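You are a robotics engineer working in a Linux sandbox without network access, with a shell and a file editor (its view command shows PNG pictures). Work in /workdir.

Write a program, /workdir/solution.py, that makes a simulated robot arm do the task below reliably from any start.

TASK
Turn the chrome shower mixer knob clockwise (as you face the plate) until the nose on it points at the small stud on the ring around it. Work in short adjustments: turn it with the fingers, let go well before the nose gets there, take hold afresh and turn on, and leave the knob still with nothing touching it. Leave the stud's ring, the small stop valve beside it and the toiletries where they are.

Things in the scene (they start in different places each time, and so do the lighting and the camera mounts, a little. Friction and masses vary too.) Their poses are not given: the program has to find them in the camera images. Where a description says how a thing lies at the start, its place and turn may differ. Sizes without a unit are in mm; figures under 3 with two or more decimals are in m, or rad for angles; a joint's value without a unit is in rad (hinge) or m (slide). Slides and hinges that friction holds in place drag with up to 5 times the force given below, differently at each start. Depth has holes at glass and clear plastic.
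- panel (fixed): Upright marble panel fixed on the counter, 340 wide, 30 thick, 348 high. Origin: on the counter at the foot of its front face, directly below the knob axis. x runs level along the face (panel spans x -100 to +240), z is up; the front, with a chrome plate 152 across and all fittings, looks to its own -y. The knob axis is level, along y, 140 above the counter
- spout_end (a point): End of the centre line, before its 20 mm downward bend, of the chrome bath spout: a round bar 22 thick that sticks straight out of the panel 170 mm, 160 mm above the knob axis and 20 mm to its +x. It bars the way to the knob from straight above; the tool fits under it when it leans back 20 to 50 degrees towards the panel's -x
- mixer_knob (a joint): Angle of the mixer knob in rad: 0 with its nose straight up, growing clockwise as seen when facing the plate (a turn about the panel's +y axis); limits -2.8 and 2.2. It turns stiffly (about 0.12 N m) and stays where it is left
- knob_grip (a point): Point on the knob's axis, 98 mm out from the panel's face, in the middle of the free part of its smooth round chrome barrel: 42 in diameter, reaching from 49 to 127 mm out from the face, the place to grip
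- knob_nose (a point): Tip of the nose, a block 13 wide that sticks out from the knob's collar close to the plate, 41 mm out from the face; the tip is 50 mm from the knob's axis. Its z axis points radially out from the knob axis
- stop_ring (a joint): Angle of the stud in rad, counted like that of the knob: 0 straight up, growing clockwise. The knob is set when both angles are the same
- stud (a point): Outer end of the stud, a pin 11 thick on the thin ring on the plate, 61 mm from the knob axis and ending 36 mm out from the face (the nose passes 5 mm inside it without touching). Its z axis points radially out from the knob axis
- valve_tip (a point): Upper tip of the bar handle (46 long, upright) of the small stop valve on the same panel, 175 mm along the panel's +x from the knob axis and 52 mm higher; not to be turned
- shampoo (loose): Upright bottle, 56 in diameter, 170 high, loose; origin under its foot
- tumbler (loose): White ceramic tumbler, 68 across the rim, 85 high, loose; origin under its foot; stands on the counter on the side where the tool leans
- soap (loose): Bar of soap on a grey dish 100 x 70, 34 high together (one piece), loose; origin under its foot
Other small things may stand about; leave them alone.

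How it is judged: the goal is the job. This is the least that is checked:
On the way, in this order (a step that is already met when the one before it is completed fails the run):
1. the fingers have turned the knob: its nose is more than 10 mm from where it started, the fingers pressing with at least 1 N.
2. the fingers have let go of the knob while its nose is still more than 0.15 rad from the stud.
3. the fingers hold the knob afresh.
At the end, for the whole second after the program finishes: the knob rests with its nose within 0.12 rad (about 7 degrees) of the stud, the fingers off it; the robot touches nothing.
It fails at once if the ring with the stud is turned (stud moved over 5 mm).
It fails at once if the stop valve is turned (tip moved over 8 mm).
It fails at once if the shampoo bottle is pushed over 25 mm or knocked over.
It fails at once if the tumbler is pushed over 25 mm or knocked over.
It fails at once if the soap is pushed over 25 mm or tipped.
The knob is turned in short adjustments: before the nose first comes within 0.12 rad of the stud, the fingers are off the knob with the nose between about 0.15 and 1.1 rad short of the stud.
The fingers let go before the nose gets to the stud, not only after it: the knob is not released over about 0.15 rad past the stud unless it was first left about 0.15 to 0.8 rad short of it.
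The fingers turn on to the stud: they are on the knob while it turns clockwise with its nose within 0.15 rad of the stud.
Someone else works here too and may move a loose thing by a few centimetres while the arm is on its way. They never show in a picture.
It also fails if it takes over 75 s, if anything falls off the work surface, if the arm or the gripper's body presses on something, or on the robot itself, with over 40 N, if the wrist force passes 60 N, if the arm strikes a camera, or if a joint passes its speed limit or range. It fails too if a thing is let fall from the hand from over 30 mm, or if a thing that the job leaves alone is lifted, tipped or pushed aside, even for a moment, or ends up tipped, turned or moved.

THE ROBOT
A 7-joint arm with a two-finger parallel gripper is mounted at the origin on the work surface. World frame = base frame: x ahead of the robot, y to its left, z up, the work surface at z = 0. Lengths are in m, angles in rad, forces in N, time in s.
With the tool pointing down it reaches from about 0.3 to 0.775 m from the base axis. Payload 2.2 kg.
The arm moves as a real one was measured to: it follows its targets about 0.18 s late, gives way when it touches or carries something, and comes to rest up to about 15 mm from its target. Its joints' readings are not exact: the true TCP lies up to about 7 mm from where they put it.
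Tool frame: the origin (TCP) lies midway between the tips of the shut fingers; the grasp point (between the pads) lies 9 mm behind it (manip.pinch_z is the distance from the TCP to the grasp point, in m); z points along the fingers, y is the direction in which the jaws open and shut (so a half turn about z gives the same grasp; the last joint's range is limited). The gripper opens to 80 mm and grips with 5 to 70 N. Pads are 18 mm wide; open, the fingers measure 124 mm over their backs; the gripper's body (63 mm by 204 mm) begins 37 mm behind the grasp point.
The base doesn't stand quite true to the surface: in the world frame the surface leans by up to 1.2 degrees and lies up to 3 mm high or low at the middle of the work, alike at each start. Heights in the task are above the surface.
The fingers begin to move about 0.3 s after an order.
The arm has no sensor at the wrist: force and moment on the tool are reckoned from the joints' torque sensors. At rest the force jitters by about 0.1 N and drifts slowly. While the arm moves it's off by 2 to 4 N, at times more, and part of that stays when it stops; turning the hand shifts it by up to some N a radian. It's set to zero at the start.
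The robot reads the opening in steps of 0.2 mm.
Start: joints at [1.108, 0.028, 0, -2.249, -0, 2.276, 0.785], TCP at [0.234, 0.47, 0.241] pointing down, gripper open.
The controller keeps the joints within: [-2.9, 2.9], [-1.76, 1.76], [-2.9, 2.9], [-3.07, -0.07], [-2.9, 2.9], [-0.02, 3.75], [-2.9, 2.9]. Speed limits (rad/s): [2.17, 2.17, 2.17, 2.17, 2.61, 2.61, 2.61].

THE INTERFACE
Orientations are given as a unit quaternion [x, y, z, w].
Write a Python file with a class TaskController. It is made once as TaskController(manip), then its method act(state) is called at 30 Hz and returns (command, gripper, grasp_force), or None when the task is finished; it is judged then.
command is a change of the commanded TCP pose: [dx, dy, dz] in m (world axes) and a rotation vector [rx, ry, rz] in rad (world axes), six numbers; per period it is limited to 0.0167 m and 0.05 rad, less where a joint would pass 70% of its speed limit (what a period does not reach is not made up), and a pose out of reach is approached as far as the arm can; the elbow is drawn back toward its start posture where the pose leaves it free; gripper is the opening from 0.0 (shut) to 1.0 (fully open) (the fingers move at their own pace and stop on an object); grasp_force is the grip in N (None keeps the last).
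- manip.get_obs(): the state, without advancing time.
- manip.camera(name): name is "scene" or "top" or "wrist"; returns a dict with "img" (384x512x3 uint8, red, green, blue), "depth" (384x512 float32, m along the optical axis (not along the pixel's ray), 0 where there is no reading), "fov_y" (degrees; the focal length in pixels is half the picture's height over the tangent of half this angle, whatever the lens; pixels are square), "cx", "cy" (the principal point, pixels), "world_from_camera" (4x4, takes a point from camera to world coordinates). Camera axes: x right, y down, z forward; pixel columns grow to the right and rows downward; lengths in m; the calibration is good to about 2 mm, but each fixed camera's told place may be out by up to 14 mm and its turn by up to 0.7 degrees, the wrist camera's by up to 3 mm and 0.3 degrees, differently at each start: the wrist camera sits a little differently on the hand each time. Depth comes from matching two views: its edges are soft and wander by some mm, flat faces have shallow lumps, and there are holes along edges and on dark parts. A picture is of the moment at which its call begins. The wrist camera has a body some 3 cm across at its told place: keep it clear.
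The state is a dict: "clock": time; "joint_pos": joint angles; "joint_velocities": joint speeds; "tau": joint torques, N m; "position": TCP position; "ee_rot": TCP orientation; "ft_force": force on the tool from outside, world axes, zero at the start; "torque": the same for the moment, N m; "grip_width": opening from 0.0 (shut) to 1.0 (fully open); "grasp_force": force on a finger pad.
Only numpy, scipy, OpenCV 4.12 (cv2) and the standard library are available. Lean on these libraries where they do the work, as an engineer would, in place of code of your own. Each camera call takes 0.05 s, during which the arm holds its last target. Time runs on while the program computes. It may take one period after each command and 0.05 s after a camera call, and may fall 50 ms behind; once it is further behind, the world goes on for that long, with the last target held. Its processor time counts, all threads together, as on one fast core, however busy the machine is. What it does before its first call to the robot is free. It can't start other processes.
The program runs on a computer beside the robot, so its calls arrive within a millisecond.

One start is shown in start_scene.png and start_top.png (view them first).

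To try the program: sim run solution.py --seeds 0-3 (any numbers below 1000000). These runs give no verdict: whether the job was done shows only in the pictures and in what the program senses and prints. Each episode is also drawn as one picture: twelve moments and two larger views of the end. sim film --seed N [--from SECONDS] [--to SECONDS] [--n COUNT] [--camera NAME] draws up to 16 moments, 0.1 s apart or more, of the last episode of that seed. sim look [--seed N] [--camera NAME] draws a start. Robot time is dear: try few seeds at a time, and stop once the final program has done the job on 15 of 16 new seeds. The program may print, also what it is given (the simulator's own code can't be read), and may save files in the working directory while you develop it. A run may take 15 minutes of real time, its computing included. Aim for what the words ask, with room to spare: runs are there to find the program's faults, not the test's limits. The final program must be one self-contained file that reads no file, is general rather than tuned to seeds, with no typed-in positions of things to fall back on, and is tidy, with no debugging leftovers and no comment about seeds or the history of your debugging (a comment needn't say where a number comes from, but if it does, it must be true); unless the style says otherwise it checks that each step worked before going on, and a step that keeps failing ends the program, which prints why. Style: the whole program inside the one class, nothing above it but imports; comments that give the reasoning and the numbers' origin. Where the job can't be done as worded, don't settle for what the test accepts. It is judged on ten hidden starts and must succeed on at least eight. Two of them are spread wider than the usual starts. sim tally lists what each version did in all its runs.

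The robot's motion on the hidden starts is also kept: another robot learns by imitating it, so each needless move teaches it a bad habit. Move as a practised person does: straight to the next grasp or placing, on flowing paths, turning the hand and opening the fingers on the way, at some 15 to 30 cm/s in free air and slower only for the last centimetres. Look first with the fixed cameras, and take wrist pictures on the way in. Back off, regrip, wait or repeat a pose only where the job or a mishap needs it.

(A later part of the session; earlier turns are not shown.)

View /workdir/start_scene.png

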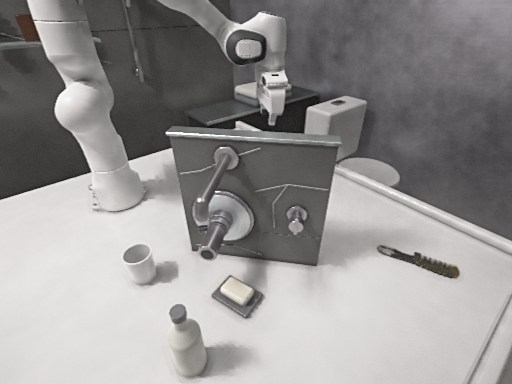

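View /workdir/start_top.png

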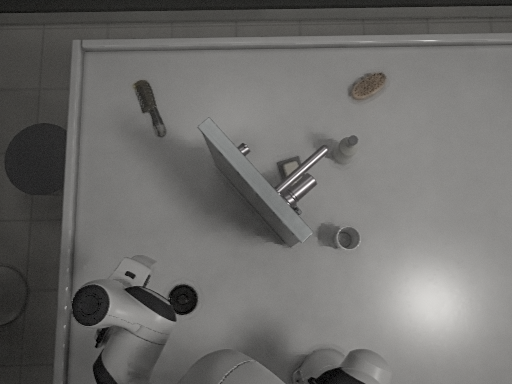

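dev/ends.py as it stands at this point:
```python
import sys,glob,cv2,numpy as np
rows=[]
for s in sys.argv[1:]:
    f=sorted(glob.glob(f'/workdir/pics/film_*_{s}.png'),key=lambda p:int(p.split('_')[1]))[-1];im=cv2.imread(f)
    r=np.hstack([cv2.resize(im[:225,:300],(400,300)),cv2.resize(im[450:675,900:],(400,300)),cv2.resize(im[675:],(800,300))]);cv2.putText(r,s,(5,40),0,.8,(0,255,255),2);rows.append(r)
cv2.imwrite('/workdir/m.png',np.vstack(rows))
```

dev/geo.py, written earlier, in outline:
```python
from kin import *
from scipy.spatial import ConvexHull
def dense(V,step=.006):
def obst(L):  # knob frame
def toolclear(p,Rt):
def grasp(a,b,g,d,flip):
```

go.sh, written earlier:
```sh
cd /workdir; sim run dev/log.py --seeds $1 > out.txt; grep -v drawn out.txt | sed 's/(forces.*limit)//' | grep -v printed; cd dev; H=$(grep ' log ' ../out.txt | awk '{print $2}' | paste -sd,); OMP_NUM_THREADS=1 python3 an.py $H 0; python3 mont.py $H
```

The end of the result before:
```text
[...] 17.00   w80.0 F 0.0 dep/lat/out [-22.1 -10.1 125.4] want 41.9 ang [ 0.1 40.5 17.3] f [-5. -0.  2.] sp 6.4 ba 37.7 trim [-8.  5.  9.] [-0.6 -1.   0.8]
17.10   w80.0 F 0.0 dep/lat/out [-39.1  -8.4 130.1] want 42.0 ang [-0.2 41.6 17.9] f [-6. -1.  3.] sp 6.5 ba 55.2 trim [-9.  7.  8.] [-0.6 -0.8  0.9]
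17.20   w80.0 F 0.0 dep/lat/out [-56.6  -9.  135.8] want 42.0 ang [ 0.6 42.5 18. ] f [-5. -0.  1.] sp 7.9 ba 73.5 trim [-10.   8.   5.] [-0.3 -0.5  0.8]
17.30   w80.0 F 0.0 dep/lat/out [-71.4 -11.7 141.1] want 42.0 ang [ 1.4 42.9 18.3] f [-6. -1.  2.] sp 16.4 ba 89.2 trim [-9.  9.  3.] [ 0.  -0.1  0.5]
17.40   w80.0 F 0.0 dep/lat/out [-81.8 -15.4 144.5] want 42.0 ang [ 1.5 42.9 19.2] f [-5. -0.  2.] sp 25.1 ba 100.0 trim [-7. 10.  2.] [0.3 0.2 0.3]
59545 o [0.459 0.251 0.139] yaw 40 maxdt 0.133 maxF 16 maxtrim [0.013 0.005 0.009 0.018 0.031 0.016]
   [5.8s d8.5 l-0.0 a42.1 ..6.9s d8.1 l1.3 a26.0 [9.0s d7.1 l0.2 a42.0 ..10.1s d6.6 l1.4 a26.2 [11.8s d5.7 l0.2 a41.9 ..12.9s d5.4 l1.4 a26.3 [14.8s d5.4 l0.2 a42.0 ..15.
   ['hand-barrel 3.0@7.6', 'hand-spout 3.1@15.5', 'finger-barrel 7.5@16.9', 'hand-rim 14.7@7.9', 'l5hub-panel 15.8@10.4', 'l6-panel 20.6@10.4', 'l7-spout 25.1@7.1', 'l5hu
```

```bash
cd /workdir && sim run solution.py --seeds 108-111 | sed 's/(forces.*limit)//' | grep -v -e printed -e drawn; python3 dev/ends.py 108 109 110 111
```

View /workdir/m.png

```text
seed 108: ran (18.85 s, 0.05 s of it while the program computed)
  peaks : {'wrist_N': 10.66, 'joint_speed': 0.48}
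    Knob set: the nose is 0.020 rad from the stud.
seed 109: ran (16.1 s)
  peaks : {'wrist_N': 6.38, 'joint_speed': 0.39}
    Knob set: the nose is 0.012 rad from the stud.
seed 110: ran (28.93 s)
  peaks : {'wrist_N': 11.43, 'joint_speed': 0.5}
    Knob set: the nose is 0.002 rad from the stud.
seed 111: ran (20.8 s)
  peaks : {'wrist_N': 6.47, 'joint_speed': 0.38}
    Knob set: the nose is 0.015 rad from the stud.
4 run
```

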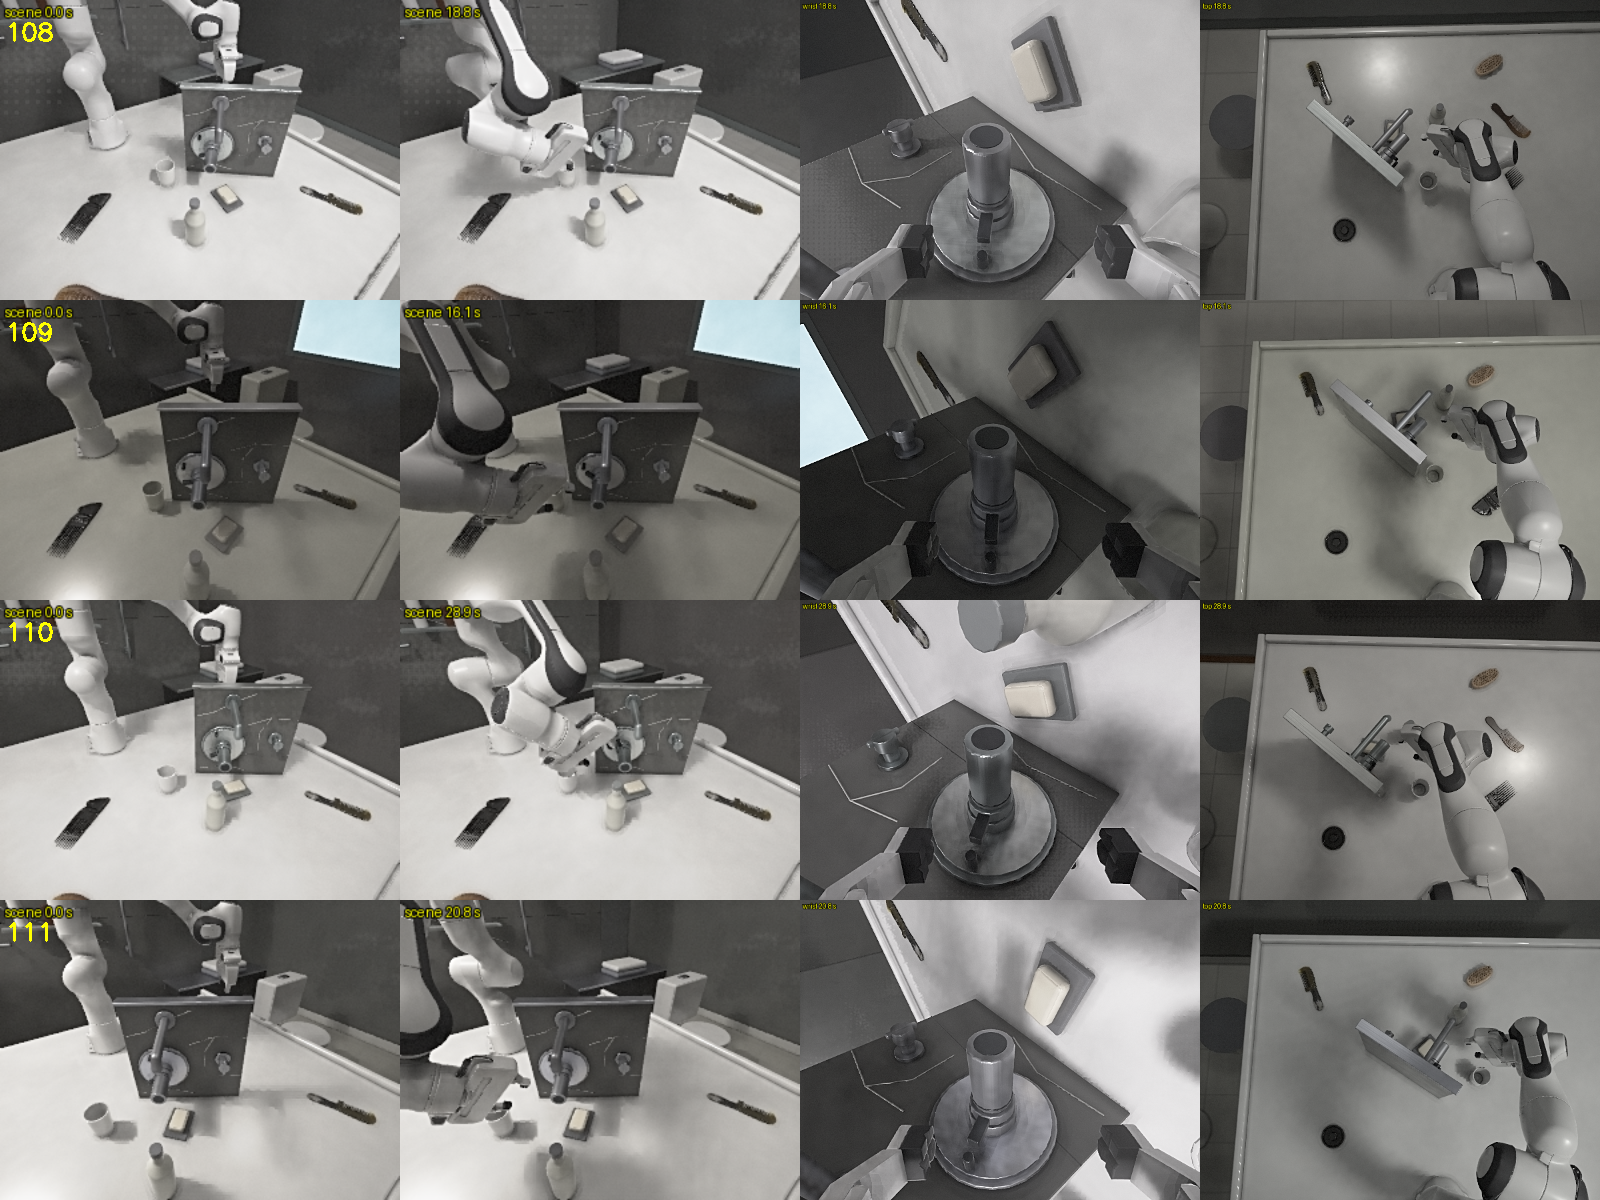

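```bash
cd /workdir && sim run solution.py --seeds 112-115 | sed 's/(forces.*limit)//' | grep -v -e printed -e drawn; python3 dev/ends.py 112 113 114 115; sim tally | tail -5
```

View /workdir/m.png

```text
seed 112: ran (24.0 s)
  peaks : {'wrist_N': 36.0, 'joint_speed': 0.69}
    Knob set: the nose is 0.029 rad from the stud.
seed 113: ran (25.9 s)
  peaks : {'wrist_N': 6.31, 'joint_speed': 0.3}
    Knob set: the nose is 0.022 rad from the stud.
seed 114: ran (18.27 s)
  peaks : {'wrist_N': 6.82, 'joint_speed': 0.37}
    Knob set: the nose is 0.019 rad from the stud.
seed 115: ran (20.27 s)
  peaks : {'wrist_N': 7.03, 'joint_speed': 0.38}
    Knob set: the nose is 0.011 rad from the stud.
4 run
version 10, dev/logg.py: 2 runs, on seeds 0-1; peak wrist force 10 N, highest fall 0 mm, largest shift of a thing to be left alone 0 mm
version 11, dev/e4.py: 2 runs, on seeds 1-2; peak wrist force 15 N, highest fall 0 mm, largest shift of a thing to be left alone 0 mm
version 12, dev/log.py: 10 runs, on seeds 3-8,100; peak wrist force 15 N, highest fall 0 mm, largest shift of a thing to be left alone 0 mm
version 13, dev/inj.py: 3 runs, on seeds 5,9,11; peak wrist force 10 N, highest fall 0 mm, largest shift of a thing to be left alone 0 mm
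version 14, solution.py as it stands: 16 runs, on seeds 100-115; peak wrist force 36 N, highest fall 0 mm, largest shift of a thing to be left alone 0 mm
```

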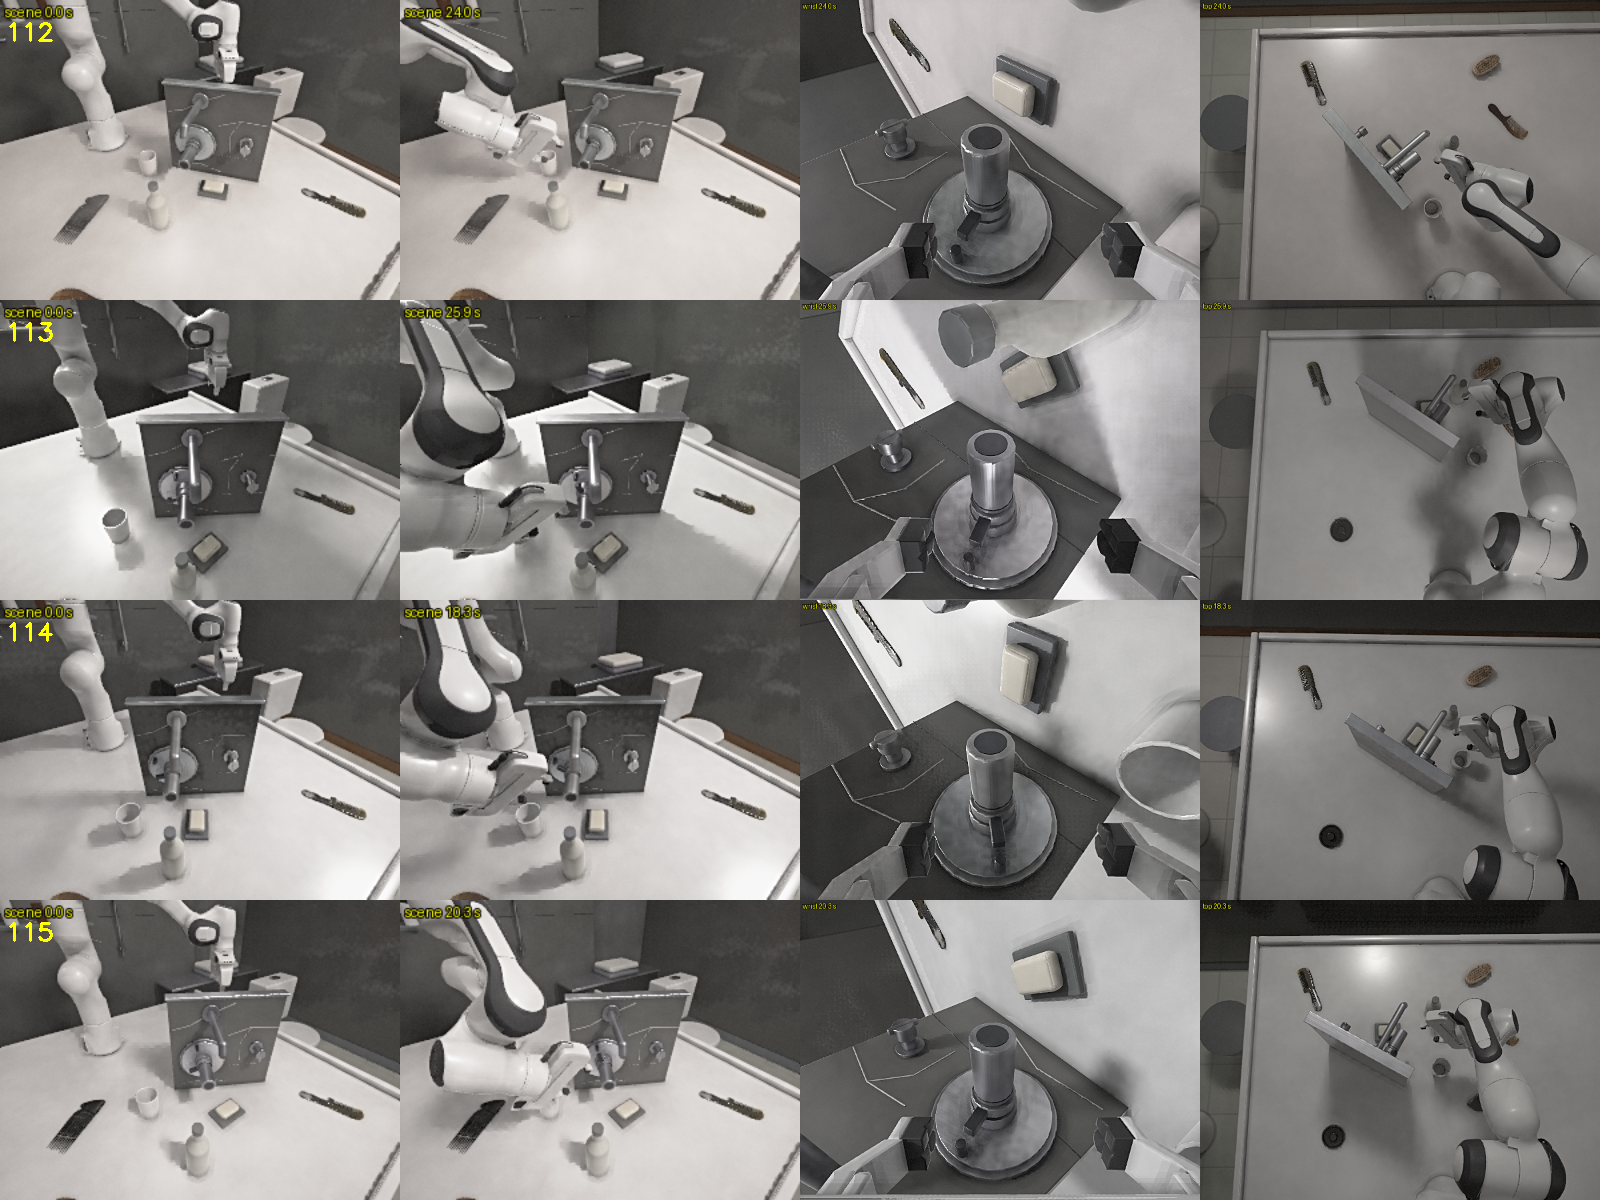

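```bash
cd /workdir && bash dev/go.sh 112; cat dev/off.py
```

View /workdir/pics/film_56_112.png

```text
seed 112: ran (24.1 s)
  peaks : {'wrist_N': 35.94, 'joint_speed': 0.69}
    log 48254
    look 3.23 None [1.835] 0 [400.7 207.6 135.2]
    look 3.58 None [1.762] 0 [399.3 209.4 134.5]
    look 3.83 None [1.782] 0 [398.1 210.6 134.5]
    look 4.25 None [1.782] 0 [396.6 212.2 135.1]
    look 22.70 None [-0.01] 0 [399.5 212.9 136. ]
    Knob set: the nose is 0.010 rad from the stud.
1 run
48254 o [0.398 0.213 0.137] yaw 40 maxdt 0.133 maxF 37 maxtrim [0.016 0.019 0.016 0.059 0.058 0.014]
   [6.1s d8.2 l0.0 a50.1 ..7.4s d7.5 l2.3 a28.2 [9.6s d6.4 l3.0 a50.7 ..10.8s d5.4 l2.8 a29.3 [12.9s d6.1 l3.4 a50.3 ..14.1s d5.2 l2.8 a29.3 [16.2s d6.2 l3.4 a50.2 ..17.5s d5.3 l2.9 a30.0 [19.6s d6.3 l3.4 a50.2 ..20.8s d5.5 l2.9 a31.3
   ['l5hub-panel -1.9@14.0', 'hand-spout 1.1@17.5', 'hand-barrel 1.4@8.3', 'l5b-panel 8.0@14.0', 'finger-barrel 9.7@21.6', 'cam-cap 12.4@21.8', 'l6-panel 15.8@10.7', 'l7-spout 26.7@7.6']
import sys;sys.path.insert(0,'..')
from geo import *
from u import load
from p2 import PO
from solution import TaskController as TC
np.set_printoptions(suppress=True,linewidth=220)
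class M:
    pinch_z=.0088
    def camera(s,n): return s.d[n]
if len(sys.argv)>1:
  for i in range(12):
    m=M();m.d=load(i);f=TC(m).find_panel();print(i,f[0].round(3),f[1].as_euler('ZYX',degrees=True)[0].round(1),PO[i])
  for dz in (-.018,.018):
    ok=[]
    for i in range(12):
        m=M();m.d=load(i);z=np.median(TC.cloud(m.d['top'])[0][:,2]);m.d['top']['world_from_camera'][2,3]+=dz-z;f=TC(m).find_panel();ok.append(None if f is None else round(float(f[1].as_euler('ZYX',degrees=True)[0])))
    print(dz,ok)
def run(o,yaw,ch):
    yaw=np.radians(yaw);T=TC(M());q=Q0.copy();T.choice=ch;T.stance=T.STANCES[ch]
    def st():
        F=fk(q)[7];T.state=dict(position=F[:3,3],ee_rot=R.from_matrix(F[:3,:3]).as_quat(),ft_force=np.zeros(3),grip_width=1,clock=0)
    st();T.target=T.state['position'],R.from_quat(T.state['ee_rot']);T.due=[T.real()]*2;T.seen=T.frame=np.r_[o,.14],R.from_euler('z',yaw);Rp=T.frame[1].as_matrix()
    T.pose=T.real_pose();T.mind_the_wrist();ov=T.way_over_panel()
    def job():
        yield from ((0,x) for x in T.follow(lambda:ov+T.way_in()))
        yield from ((1,x) for x in T.until(lambda:False,1))
        yield from ((1,x) for x in T.roll(T.stance[2]))
        yield from ((2,x) for x in T.follow(lambda:T.way_out(T.stance[2])))
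    best={};vm=np.zeros(3);lim=9;n=0;q6=0
    for i,(ph,_) in enumerate(job()):
        T.trim[:]=0;p,Rt=T.frame[0]+Rp@T.pose[:3],Rp@T.hand(*T.pose[3:]).as_matrix();p=p+Rt[:,2]*.0088;q1=q.copy()
        for k in (.03,0):
            F=fk(q);J=jac(F);e=np.r_[p-F[7][:3,3],R.from_matrix(Rt@F[7][:3,:3].T).as_rotvec()];Ji=J.T@np.linalg.inv(J@J.T+1e-4*np.eye(6))
            q=np.clip(q+Ji@e-k*q[2]*(np.eye(7)-Ji@J)[2],LO,HI)
        st();vm[ph]=max(vm[ph],(abs(q-q1)*30/np.array([2.17]*4+[2.61]*3)).max());lim=min(lim,(q-LO).min(),(HI-q).min());n+=ph==0;q6=max(q6,q[5])
        if i%3: continue
        F=fk(q)[7];g=(F[:3,3]-.0088*F[:3,2]-T.frame[0])@Rp;c={k:v for k,v in toolclear(g,Rp.T@F[:3,:3]).items() if k[1] in('panel','spout')}
        c.update({k:v for k,v in clear(q,o,yaw).items() if k[0][:2] in('l4','l5','f1','f2') or k[0]=='l6'})
        z=0 if ph==0 and np.linalg.norm(g[[0,2]])>.15 else 1+ph
        for k,v in c.items():
            if z not in best or v<best[z][0]: best[z]=(v,k)
    print(o,round(np.degrees(yaw)),ch,'T%.1f'%(n/30),'v',vm.round(2),'lim %.2f q6 %.2f'%(lim,q6),[f'{k[0]}-{k[1]} {v*1e3:.0f}' for v,k in best.values()])
for o,yaw in [((.449,.232),39),((.519,.234),64),((.368,.281),55),((.37,.28),38),((.37,.1),38),((.37,.1),66),((.4,.05),72),((.6,.3),72),((.6,.08),68),((.42,.28),38),((.35,.2),32),((.4,.3),32),((.45,.25),36),((.34,.3),30),((.6,.2),30),((.6,.32),30),((.33,.31),62),((.34,.06),32)]:
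    run(o,yaw,0)
for o,yaw in [((.449,.232),39),((.56,.28),38),((.6,.3),30)]: run(o,yaw,4);run(o,yaw,3)
```

```text
The path /workdir/pics/film_56_112.png does not exist. Please provide a valid path.
```

```bash
cd /workdir/dev && cat > jq.py <<'E'
import sys
from geo import *
np.set_printoptions(suppress=True,linewidth=250)
D=rd(sys.argv[1]);lg=D['log'];o,Rp=lg[-1]['o'],lg[-1]['R']
for l in lg[::int(sys.argv[2])]:
    st=l['st'];c=clear(st['joint_pos'],o[:2],np.arctan2(Rp[1,0],Rp[0,0]))
    print('%.2f'%st['clock'],'H' if l['hold'] else ' ',st['joint_pos'].round(2),'lean %.0f'%np.degrees(l['pose'][4]),'F',(st['ft_force']@Rp).round(),'hub %.1f'%(c['l5hub','panel']*1e3), np.degrees(l['trim'][3:]@Rp).round(1))
E
OMP_NUM_THREADS=1 python3 jq.py 48254 6; ls ../pics/*112*
```

```text
0.00   [ 1.11  0.03  0.   -2.25 -0.    2.28  0.79] lean -0 F [0. 0. 0.] hub 231.2 [-0.  0. -0.]
0.30   [ 1.11  0.03  0.   -2.25  0.    2.28  0.79] lean 0 F [-1.  0. -0.] hub 231.1 [-0.   0.  -0.3]
0.50   [ 1.11  0.01 -0.   -2.25  0.    2.26  0.84] lean 0 F [-0. -1. -3.] hub 232.0 [-0.   0.  -0.5]
0.70   [ 1.1  -0.05 -0.01 -2.24  0.    2.19  0.95] lean 0 F [ 1. -0.  0.] hub 237.8 [-0.   0.  -0.5]
0.90   [ 1.08 -0.13 -0.01 -2.24 -0.    2.1   1.09] lean 1 F [ 0. -1.  0.] hub 244.8 [-0.   0.  -0.5]
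1.10   [ 1.06 -0.2  -0.02 -2.24  0.01  2.02  1.21] lean 1 F [-0. -1.  1.] hub 249.1 [-0.   0.  -0.5]
1.30   [ 1.03 -0.26 -0.04 -2.24  0.03  1.94  1.33] lean 2 F [-1. -1.  2.] hub 250.8 [-0.   0.  -0.5]
1.50   [ 0.99 -0.31 -0.06 -2.24  0.05  1.88  1.42] lean 3 F [-1.  0.  1.] hub 251.3 [-0.   0.  -0.5]
1.70   [ 0.94 -0.36 -0.09 -2.25  0.08  1.83  1.51] lean 5 F [ 1. -2. -1.] hub 249.5 [-0.   0.  -0.5]
1.90   [ 0.88 -0.43 -0.13 -2.28  0.1   1.79  1.58] lean 7 F [-1. -2. -1.] hub 245.4 [-0.   0.  -0.5]
2.10   [ 0.82 -0.49 -0.18 -2.31  0.13  1.77  1.63] lean 9 F [-0. -1.  0.] hub 242.6 [-0.   0.  -0.5]
2.30   [ 0.75 -0.55 -0.24 -2.35  0.14  1.77  1.65] lean 12 F [-1. -0.  1.] hub 243.5 [-0.   0.  -0.5]
2.50   [ 0.67 -0.61 -0.3  -2.39  0.16  1.78  1.65] lean 17 F [ 0. -2.  0.] hub 246.1 [-0.   0.  -0.5]
2.70   [ 0.59 -0.64 -0.38 -2.43  0.18  1.82  1.64] lean 22 F [-1. -1. -1.] hub 247.7 [-0.   0.  -0.5]
2.90   [ 0.52 -0.65 -0.46 -2.48  0.21  1.9   1.56] lean 28 F [-0. -1.  1.] hub 246.3 [-0.   0.  -0.5]
3.10   [ 0.48 -0.65 -0.55 -2.55  0.27  2.02  1.44] lean 34 F [ 0. -3.  2.] hub 237.0 [-0.   0.  -0.5]
3.35   [ 0.48 -0.63 -0.66 -2.66  0.39  2.2   1.23] lean 40 F [ 0. -1.  2.] hub 213.8 [-0.   0.  -0.5]
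3.55   [ 0.52 -0.58 -0.75 -2.71  0.5   2.32  1.05] lean 45 F [ 1. -2.  2.] hub 197.8 [-0.   0.  -0.5]
3.80   [ 0.67 -0.51 -0.91 -2.75  0.71  2.46  0.78] lean 48 F [ 1. -1.  1.] hub 176.3 [-0.   0.  -0.5]
4.05   [ 0.93 -0.43 -1.09 -2.75  1.    2.58  0.51] lean 49 F [ 2. -2.  0.] hub 147.2 [-0.   0.  -0.5]
4.25   [ 1.19 -0.37 -1.27 -2.73  1.26  2.62  0.29] lean 50 F [ 2. -2.  0.] hub 121.1 [-1.6 -0.  -0.1]
4.50   [ 1.52 -0.27 -1.51 -2.67  1.46  2.62  0.15] lean 50 F [-1.  0.  2.] hub 99.2 [-2.7 -0.8 -0.2]
4.70   [ 1.77 -0.28 -1.69 -2.61  1.56  2.7   0.06] lean 50 F [ 2. -3.  2.] hub 84.5 [-1.6 -1.5 -0.4]
4.90   [ 1.93 -0.36 -1.79 -2.56  1.63  2.78 -0.02] lean 50 F [ 1. -3.  0.] hub 73.8 [-0.3 -2.  -0.5]
5.10   [ 2.01 -0.45 -1.86 -2.53  1.67  2.83 -0.08] lean 50 F [ 2. -2.  0.] hub 77.0 [-0.1 -2.1 -0.7]
5.30   [ 2.03 -0.52 -1.88 -2.51  1.68  2.86 -0.12] lean 50 F [ 1. -0.  1.] hub 82.4 [-0.5 -2.  -0.8]
5.50 H [ 2.03 -0.54 -1.88 -2.5   1.69  2.88 -0.14] lean 50 F [ 1.  0. -0.] hub 83.4 [-0.8 -1.8 -0.7]
5.70 H [ 2.04 -0.54 -1.88 -2.49  1.69  2.89 -0.14] lean 50 F [3. 0. 0.] hub 81.7 [-0.9 -1.8 -0.7]
5.90 H [ 2.04 -0.54 -1.87 -2.49  1.69  2.9  -0.14] lean 50 F [ 2. -1.  1.] hub 80.1 [-0.8 -1.8 -0.7]
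6.10 H [ 2.04 -0.54 -1.87 -2.49  1.7   2.9  -0.14] lean 50 F [-0.  3.  0.] hub 79.6 [-0.7 -1.8 -0.8]
6.30 H [ 2.04 -0.54 -1.87 -2.49  1.7   2.9  -0.14] lean 48 F [ 1. -0.  2.] hub 79.3 [-0.7 -1.7 -0.8]
6.50 H [ 2.04 -0.55 -1.86 -2.49  1.66  2.93 -0.09] lean 42 F [-7.  5.  7.] hub 74.9 [-0.7 -0.9 -0.8]
6.70 H [ 2.06 -0.52 -1.85 -2.51  1.45  2.96  0.16] lean 35 F [-21.   4.  24.] hub 58.3 [-0.7 -0.1 -0.8]
6.90 H [ 2.15 -0.41 -1.93 -2.53  1.21  2.92  0.5 ] lean 30 F [-16.   1.  18.] hub 37.0 [-0.7  0.2 -0.8]
7.10   [ 2.25 -0.32 -2.01 -2.54  0.99  2.89  0.8 ] lean 28 F [-6.  0.  3.] hub 22.0 [-0.7 -0.5 -0.8]
7.30   [ 2.25 -0.32 -2.02 -2.54  0.88  2.89  0.92] lean 28 F [-2.  1.  1.] hub 14.3 [-0.7 -0.8 -0.8]
7.50   [ 2.23 -0.33 -2.   -2.54  0.81  2.9   0.97] lean 29 F [ 2. -1.  1.] hub 11.9 [-0.6 -1.1 -0.7]
7.70   [ 2.19 -0.35 -1.97 -2.55  0.76  2.92  1.  ] lean 32 F [ 1. -2.  1.] hub 10.9 [-0.1 -1.3 -0.7]
7.90   [ 2.1  -0.42 -1.9  -2.58  0.73  2.99  1.  ] lean 38 F [-1. -1.  3.] hub 8.8 [ 0.3 -2.2 -0.1]
8.10   [ 2.01 -0.57 -1.84 -2.62  0.67  3.11  0.93] lean 44 F [-1. -1.  1.] hub 11.8 [ 0.6 -3.4  0.2]
8.30   [ 1.93 -0.77 -1.81 -2.64  0.59  3.21  0.84] lean 49 F [ 2. -1. -1.] hub 21.9 [ 0.6 -4.1 -0.1]
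8.50   [ 1.87 -0.94 -1.79 -2.66  0.52  3.29  0.78] lean 50 F [ 2. -0. -1.] hub 30.6 [-0.1 -3.7 -0.2]
8.70   [ 1.84 -1.   -1.78 -2.67  0.5   3.32  0.75] lean 50 F [ 1. -1.  1.] hub 32.1 [-1.  -2.8 -0.1]
8.90 H [ 1.84 -1.01 -1.78 -2.67  0.49  3.33  0.75] lean 50 F [ 1. -1.  2.] hub 28.9 [-1.5 -2.2 -0. ]
9.10 H [ 1.84 -1.01 -1.77 -2.67  0.49  3.34  0.75] lean 50 F [ 1. -2.  1.] hub 27.8 [-1.8 -1.5 -0. ]
9.30 H [ 1.84 -1.   -1.77 -2.68  0.48  3.34  0.75] lean 50 F [ 2. -1.  1.] hub 27.6 [-1.9 -0.9 -0.1]
9.50 H [ 1.84 -0.99 -1.78 -2.68  0.48  3.34  0.75] lean 50 F [ 2. -1.  1.] hub 27.4 [-1.8 -0.5 -0.2]
9.70 H [ 1.84 -0.99 -1.78 -2.68  0.48  3.34  0.76] lean 48 F [ 6. -0. -1.] hub 26.7 [-1.8 -0.  -0.2]
9.90 H [ 1.85 -0.96 -1.78 -2.68  0.48  3.33  0.79] lean 43 F [ 8. -3. -4.] hub 24.5 [-1.8  1.1 -0.2]
10.10 H [ 1.88 -0.84 -1.78 -2.66  0.5   3.24  0.87] lean 36 F [10. -3. -1.] hub 20.1 [-1.8  2.2 -0.2]
10.30 H [ 1.95 -0.64 -1.8  -2.62  0.53  3.11  1.  ] lean 31 F [ 5. -2.  3.] hub 13.3 [-1.8  2.4 -0.2]
10.50   [ 2.04 -0.48 -1.86 -2.6   0.53  3.01  1.13] lean 30 F [ 12.  -4. -12.] hub 4.2 [-1.8  1.4 -0.2]
10.70   [ 2.07 -0.44 -1.88 -2.59  0.53  3.    1.16] lean 30 F [ 15.  -3. -13.] hub -0.2 [-1.8  0.8 -0.2]
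10.90   [ 2.06 -0.44 -1.88 -2.59  0.51  2.99  1.18] lean 30 F [ 2. -1. -1.] hub -0.3 [-1.6  0.6 -0.1]
11.10   [ 2.05 -0.44 -1.87 -2.6   0.49  2.99  1.19] lean 34 F [ 2. -1.  1.] hub 0.9 [-0.8 -0.2 -0.1]
11.30   [ 2.   -0.49 -1.85 -2.63  0.46  3.05  1.18] lean 40 F [ 4. -1.  1.] hub -0.1 [ 0.2 -2.1  0.2]
11.50   [ 1.95 -0.64 -1.83 -2.66  0.4   3.16  1.11] lean 47 F [ 0. -2.  1.] hub 3.5 [ 1.  -3.8  0.2]
11.70   [ 1.89 -0.84 -1.83 -2.67  0.33  3.25  1.01] lean 50 F [ 0. -0.  0.] hub 16.2 [ 0.7 -4.2 -0.1]
11.90   [ 1.85 -0.97 -1.83 -2.68  0.29  3.31  0.95] lean 50 F [ 2. -2.  2.] hub 24.9 [-0.3 -3.5 -0.1]
12.10   [ 1.84 -0.99 -1.82 -2.68  0.29  3.32  0.93] lean 50 F [ 3. -1.  1.] hub 23.8 [-1.2 -2.6 -0. ]
12.30 H [ 1.84 -0.99 -1.81 -2.69  0.29  3.33  0.93] lean 50 F [ 1. -1.  0.] hub 21.8 [-1.8 -1.8 -0. ]
12.50 H [ 1.84 -0.99 -1.81 -2.69  0.29  3.33  0.93] lean 50 F [ 0. -0.  0.] hub 21.2 [-2.2 -1.1 -0. ]
12.70 H [ 1.84 -0.97 -1.81 -2.69  0.29  3.33  0.93] lean 50 F [ 1. -2.  2.] hub 20.6 [-2.2 -0.7 -0.1]
12.90 H [ 1.84 -0.96 -1.81 -2.69  0.29  3.33  0.93] lean 50 F [ 8. -1. -2.] hub 20.6 [-2.  -0.5 -0.2]
13.10 H [ 1.84 -0.96 -1.81 -2.69  0.29  3.33  0.93] lean 47 F [10. -2. -1.] hub 20.6 [-2.  -0.1 -0.2]
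13.30 H [ 1.85 -0.93 -1.81 -2.69  0.33  3.31  0.93] lean 40 F [ 8. -4.  2.] hub 18.5 [-2.   1.2 -0.2]
13.50 H [ 1.89 -0.79 -1.8  -2.66  0.4   3.22  1.  ] lean 34 F [ 6. -4. -1.] hub 14.0 [-2.1  2.3 -0.2]
13.70 H [ 1.96 -0.6  -1.82 -2.63  0.44  3.09  1.12] lean 30 F [ 6. -4.  1.] hub 7.1 [-2.1  2.1 -0.2]
13.90   [ 2.03 -0.48 -1.86 -2.6   0.44  3.01  1.22] lean 30 F [ 12.  -4. -11.] hub -0.7 [-2.   1.1 -0.2]
14.10   [ 2.05 -0.46 -1.87 -2.6   0.44  3.01  1.23] lean 30 F [12. -5. -7.] hub -2.8 [-2.   0.7 -0.2]
14.30   [ 2.04 -0.46 -1.87 -2.6   0.44  3.01  1.23] lean 31 F [ 3. -2.  3.] hub -2.0 [-1.6  0.5 -0.1]
14.50   [ 2.02 -0.46 -1.87 -2.61  0.42  3.01  1.23] lean 36 F [ 1. -1.  1.] hub -0.2 [-0.7 -0.7 -0. ]
14.70   [ 1.98 -0.54 -1.84 -2.64  0.39  3.09  1.2 ] lean 43 F [ 0. -2.  2.] hub -0.7 [ 0.4 -2.7  0.3]
14.90   [ 1.92 -0.71 -1.84 -2.67  0.33  3.2   1.11] lean 48 F [-0. -2.  2.] hub 6.6 [ 1.  -4.1  0.1]
15.10   [ 1.87 -0.89 -1.84 -2.68  0.27  3.28  1.02] lean 50 F [ 2. -3. -0.] hub 19.1 [ 0.4 -4.  -0.2]
15.30   [ 1.84 -0.98 -1.83 -2.68  0.25  3.31  0.97] lean 50 F [ 1. -1.  0.] hub 24.6 [-0.7 -3.2 -0.1]
15.50 H [ 1.84 -0.99 -1.82 -2.69  0.25  3.33  0.97] lean 50 F [ 2. -1.  0.] hub 22.1 [-1.4 -2.4 -0.1]
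15.70 H [ 1.84 -0.99 -1.82 -2.69  0.25  3.33  0.96] lean 50 F [3. 0. 1.] hub 21.0 [-1.9 -1.6 -0.1]
15.90 H [ 1.84 -0.98 -1.82 -2.69  0.25  3.33  0.96] lean 50 F [ 2. -0.  0.] hub 20.5 [-2.1 -0.9 -0.2]
16.10 H [ 1.84 -0.97 -1.82 -2.69  0.25  3.33  0.96] lean 50 F [ 1. -1.  1.] hub 20.2 [-2.  -0.5 -0.2]
16.30 H [ 1.84 -0.96 -1.82 -2.7   0.26  3.33  0.96] lean 49 F [ 9. -2. -1.] hub 20.4 [-2.  -0.4 -0.2]
16.50 H [ 1.84 -0.96 -1.82 -2.7   0.27  3.33  0.96] lean 45 F [10. -3. -1.] hub 19.7 [-2.   0.2 -0.2]
16.70 H [ 1.86 -0.89 -1.81 -2.68  0.32  3.29  0.97] lean 38 F [ 7. -1.  2.] hub 16.5 [-2.   1.5 -0.2]
16.90 H [ 1.91 -0.74 -1.81 -2.65  0.39  3.18  1.05] lean 33 F [ 7. -4.  2.] hub 11.4 [-2.   2.2 -0.2]
17.10 H [ 1.98 -0.57 -1.83 -2.62  0.42  3.07  1.17] lean 30 F [ 8. -4. -3.] hub 4.5 [-2.   1.7 -0.2]
17.30   [ 2.03 -0.48 -1.86 -2.61  0.42  3.03  1.23] lean 30 F [ 13.  -5. -10.] hub -1.9 [-2.   0.9 -0.2]
17.50   [ 2.03 -0.48 -1.86 -2.61  0.42  3.03  1.24] lean 30 F [ 1. -1.  1.] hub -2.5 [-2.   0.6 -0.2]
17.70   [ 2.03 -0.48 -1.86 -2.61  0.42  3.02  1.24] lean 33 F [ 2. -2.  1.] hub -1.6 [-1.4  0.3 -0. ]
17.90   [ 2.   -0.49 -1.85 -2.63  0.4   3.04  1.23] lean 38 F [-0. -2.  1.] hub -0.2 [-0.6 -1.4  0.3]
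18.10   [ 1.96 -0.6  -1.84 -2.65  0.36  3.13  1.17] lean 45 F [ 2. -2.  1.] hub 0.8 [ 0.6 -3.3  0.4]
18.30   [ 1.9  -0.78 -1.84 -2.68  0.3   3.23  1.08] lean 49 F [-0. -1. -1.] hub 11.2 [ 0.8 -4.2  0. ]
18.50   [ 1.86 -0.93 -1.84 -2.68  0.25  3.29  1.  ] lean 50 F [-1. -2.  1.] hub 22.0 [ 0.1 -3.7 -0.1]
18.70   [ 1.84 -0.99 -1.83 -2.68  0.25  3.32  0.97] lean 50 F [ 2. -1.  1.] hub 24.1 [-1.  -2.9 -0.1]
18.90 H [ 1.84 -0.99 -1.82 -2.69  0.25  3.33  0.97] lean 50 F [ 0. -1.  2.] hub 21.5 [-1.5 -2.1 -0.1]
19.10 H [ 1.84 -0.99 -1.82 -2.69  0.25  3.33  0.97] lean 50 F [ 2. -0.  1.] hub 20.8 [-2.  -1.3 -0.1]
19.30 H [ 1.84 -0.98 -1.82 -2.69  0.25  3.33  0.97] lean 50 F [ 3. -1.  2.] hub 20.4 [-2.1 -0.8 -0.2]
19.50 H [ 1.84 -0.97 -1.82 -2.69  0.25  3.33  0.97] lean 50 F [ 0. -1. -7.] hub 20.2 [-2.  -0.5 -0.2]
19.70 H [ 1.84 -0.96 -1.82 -2.7   0.26  3.33  0.96] lean 48 F [11. -3. -4.] hub 20.4 [-2.  -0.3 -0.2]
19.90 H [ 1.85 -0.94 -1.82 -2.69  0.28  3.33  0.96] lean 43 F [11. -3. -2.] hub 18.6 [-2.   0.6 -0.2]
20.10 H [ 1.88 -0.84 -1.8  -2.67  0.35  3.26  1.  ] lean 36 F [ 8. -4.  4.] hub 15.0 [-2.   1.8 -0.2]
20.30 H [ 1.93 -0.67 -1.81 -2.64  0.41  3.14  1.1 ] lean 32 F [ 8. -5. -2.] hub 8.8 [-2.   2.1 -0.2]
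20.50   [ 2.   -0.54 -1.84 -2.62  0.42  3.06  1.19] lean 32 F [ 12.  -4. -13.] hub 1.3 [-2.   1.2 -0.2]
20.70   [ 2.02 -0.51 -1.85 -2.62  0.42  3.05  1.21] lean 32 F [ 13.  -3. -11.] hub -1.7 [-2.   0.7 -0.2]
20.90   [ 2.01 -0.51 -1.85 -2.62  0.42  3.05  1.21] lean 33 F [ 1. -2.  1.] hub -1.4 [-1.7  0.4 -0.1]
21.10   [ 2.   -0.51 -1.85 -2.62  0.42  3.06  1.21] lean 38 F [ 3. -1. -1.] hub -0.2 [-1.  -0.8  0.2]
21.30   [ 1.96 -0.58 -1.83 -2.65  0.38  3.13  1.17] lean 44 F [ 2. -0.  3.] hub 0.5 [ 0.2 -2.8  0.4]
21.50   [ 1.89 -0.74 -1.82 -2.68  0.32  3.21  1.08] lean 48 F [ 2. -2.  2.] hub 11.8 [ 0.6 -4.1  0.1]
21.70   [ 1.8  -0.89 -1.8  -2.71  0.28  3.25  1.  ] lean 49 F [ 2.  1. -2.] hub 30.5 [-0.2 -4.1 -0.1]
21.90   [ 1.67 -0.93 -1.74 -2.75  0.26  3.23  0.96] lean 50 F [0. 0. 1.] hub 50.8 [-1.  -3.2  0.4]
22.10   [ 1.52 -0.92 -1.66 -2.78  0.26  3.12  0.94] lean 50 F [ 3. -2.  0.] hub 79.1 [-1.8 -1.9  0.6]
22.30   [ 1.38 -0.9  -1.6  -2.79  0.26  3.    0.92] lean 50 F [ 2. -0.  1.] hub 108.2 [-2.4 -0.9  0.7]
22.50   [ 1.3  -0.86 -1.56 -2.79  0.26  2.91  0.91] lean 50 F [4. 0. 0.] hub 122.2 [-2.4 -0.6  0.7]
22.70   [ 1.26 -0.84 -1.53 -2.79  0.26  2.86  0.91] lean 50 F [ 5. -1.  2.] hub 128.6 [-2.1 -0.8  0.5]
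../pics/film_57_112.png
../pics/film_58_112.png
```

```bash
cd /workdir/dev && ls ../data | head -40; cat > nul.py <<'E'
import sys
from geo import *
np.set_printoptions(suppress=True,linewidth=250,precision=2)
def targets(h):
    lg=rd(h)['log'];p=lg[0]['st']['position'].copy();r=R.from_quat(lg[0]['st']['ee_rot']);out=[]
    for l in lg[:-1]:
        p=p+l['cmd'][:3];r=R.from_rotvec(l['cmd'][3:])*r;out.append((p,r.as_matrix()))
    return out,np.array([l['st']['joint_pos'] for l in lg[:-1]])
def sim(T,law,k,lam):
    q=Q0.copy();Q=[]
    for p,Rt in T:
        for kk in (k,0):
            F=fk(q);J=jac(F);e=np.r_[p-F[7][:3,3],R.from_matrix(Rt@F[7][:3,:3].T).as_rotvec()];Ji=J.T@np.linalg.inv(J@J.T+lam*np.eye(6))
            n=np.linalg.svd(J)[2][-1];N=np.outer(n,n)
            q=np.clip(q+Ji@e+kk*N@((Q0-q)*law),LO,HI)
        Q.append(q)
    return np.array(Q)
if __name__=='__main__':
  D=[targets(h) for h in ('48254','59545','31595')]
  for name,law in (('all',np.ones(7)),('q3',np.eye(7)[2]),('noq1',1-np.eye(7)[0]),('no17',np.array([0,1,1,1,1,1,0]))):
    for k in (0,.002,.005,.01,.03,.1):
        print(name,k,[round(float(np.sqrt(np.mean((sim(T[:400],law,k,1e-4)[:-7]-Q[7:400])**2))),3) for T,Q in D])
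E
OMP_NUM_THREADS=1 python3 nul.py
```

```text
e1_0.370.pkl
e1_0.451.pkl
e1_0.474.pkl
e1_0.522.pkl
hand.pkl
r01655.pkl
r16782.pkl
r23193.pkl
r31595.pkl
r48254.pkl
r54412.pkl
r57182.pkl
r59545.pkl
r81611.pkl
r83189.pkl
r91780.pkl
r93169.pkl
r95986.pkl
s0.pkl
s1.pkl
s10.pkl
s11.pkl
s2.pkl
s3.pkl
s4.pkl
s5.pkl
s6.pkl
s7.pkl
s8.pkl
s9.pkl
all 0 [0.276, 0.42, 0.356]
all 0.002 [0.255, 0.334, 0.312]
all 0.005 [0.241, 0.261, 0.274]
all 0.01 [0.233, 0.206, 0.245]
all 0.03 [0.088, 0.163, 0.222]
all 0.1 [0.827, 0.157, 0.218]
q3 0 [0.276, 0.42, 0.356]
q3 0.002 [0.271, 0.342, 0.314]
q3 0.005 [0.26, 0.253, 0.265]
q3 0.01 [0.234, 0.158, 0.212]
q3 0.03 [0.908, 0.055, 0.144]
q3 0.1 [0.973, 0.11, 0.146]
noq1 0 [0.276, 0.42, 0.356]
noq1 0.002 [0.252, 0.308, 0.268]
noq1 0.005 [0.221, 0.199, 0.179]
noq1 0.01 [0.093, 0.095, 0.089]
noq1 0.03 [0.945, 0.059, 0.052]
noq1 0.1 [0.986, 0.129, 0.134]
no17 0 [0.276, 0.42, 0.356]
no17 0.002 [0.258, 0.319, 0.27]
no17 0.005 [0.239, 0.218, 0.182]
no17 0.01 [0.219, 0.117, 0.095]
no17 0.03 [0.925, 0.038, 0.044]
no17 0.1 [0.992, 0.114, 0.119]
```

```bash
cd /workdir/dev && cat > nul2.py <<'E'
from nul import *
from scipy.optimize import least_squares
D=[targets(h) for h in ('48254','59545','31595','95986','01655')]
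def f(w): return np.concatenate([(sim(T[:330],w,.01,1e-4)[:-7]-Q[7:330])[::4].ravel() for T,Q in D])
r=least_squares(f,[0,1.2,1.2,1.2,1.2,1.2,.6],loss='soft_l1',f_scale=.03,diff_step=None,max_nfev=15)
print(r.x,[round(float(np.sqrt(np.mean((sim(T[:400],r.x,.01,1e-4)[:-7]-Q[7:400])**2))),3) for T,Q in D])
E
OMP_NUM_THREADS=1 python3 nul2.py
```

```text
[-0.27  1.22  1.35  1.2   1.27  1.18  0.64] [0.081, 0.033, 0.033, 0.037, 0.038]
```

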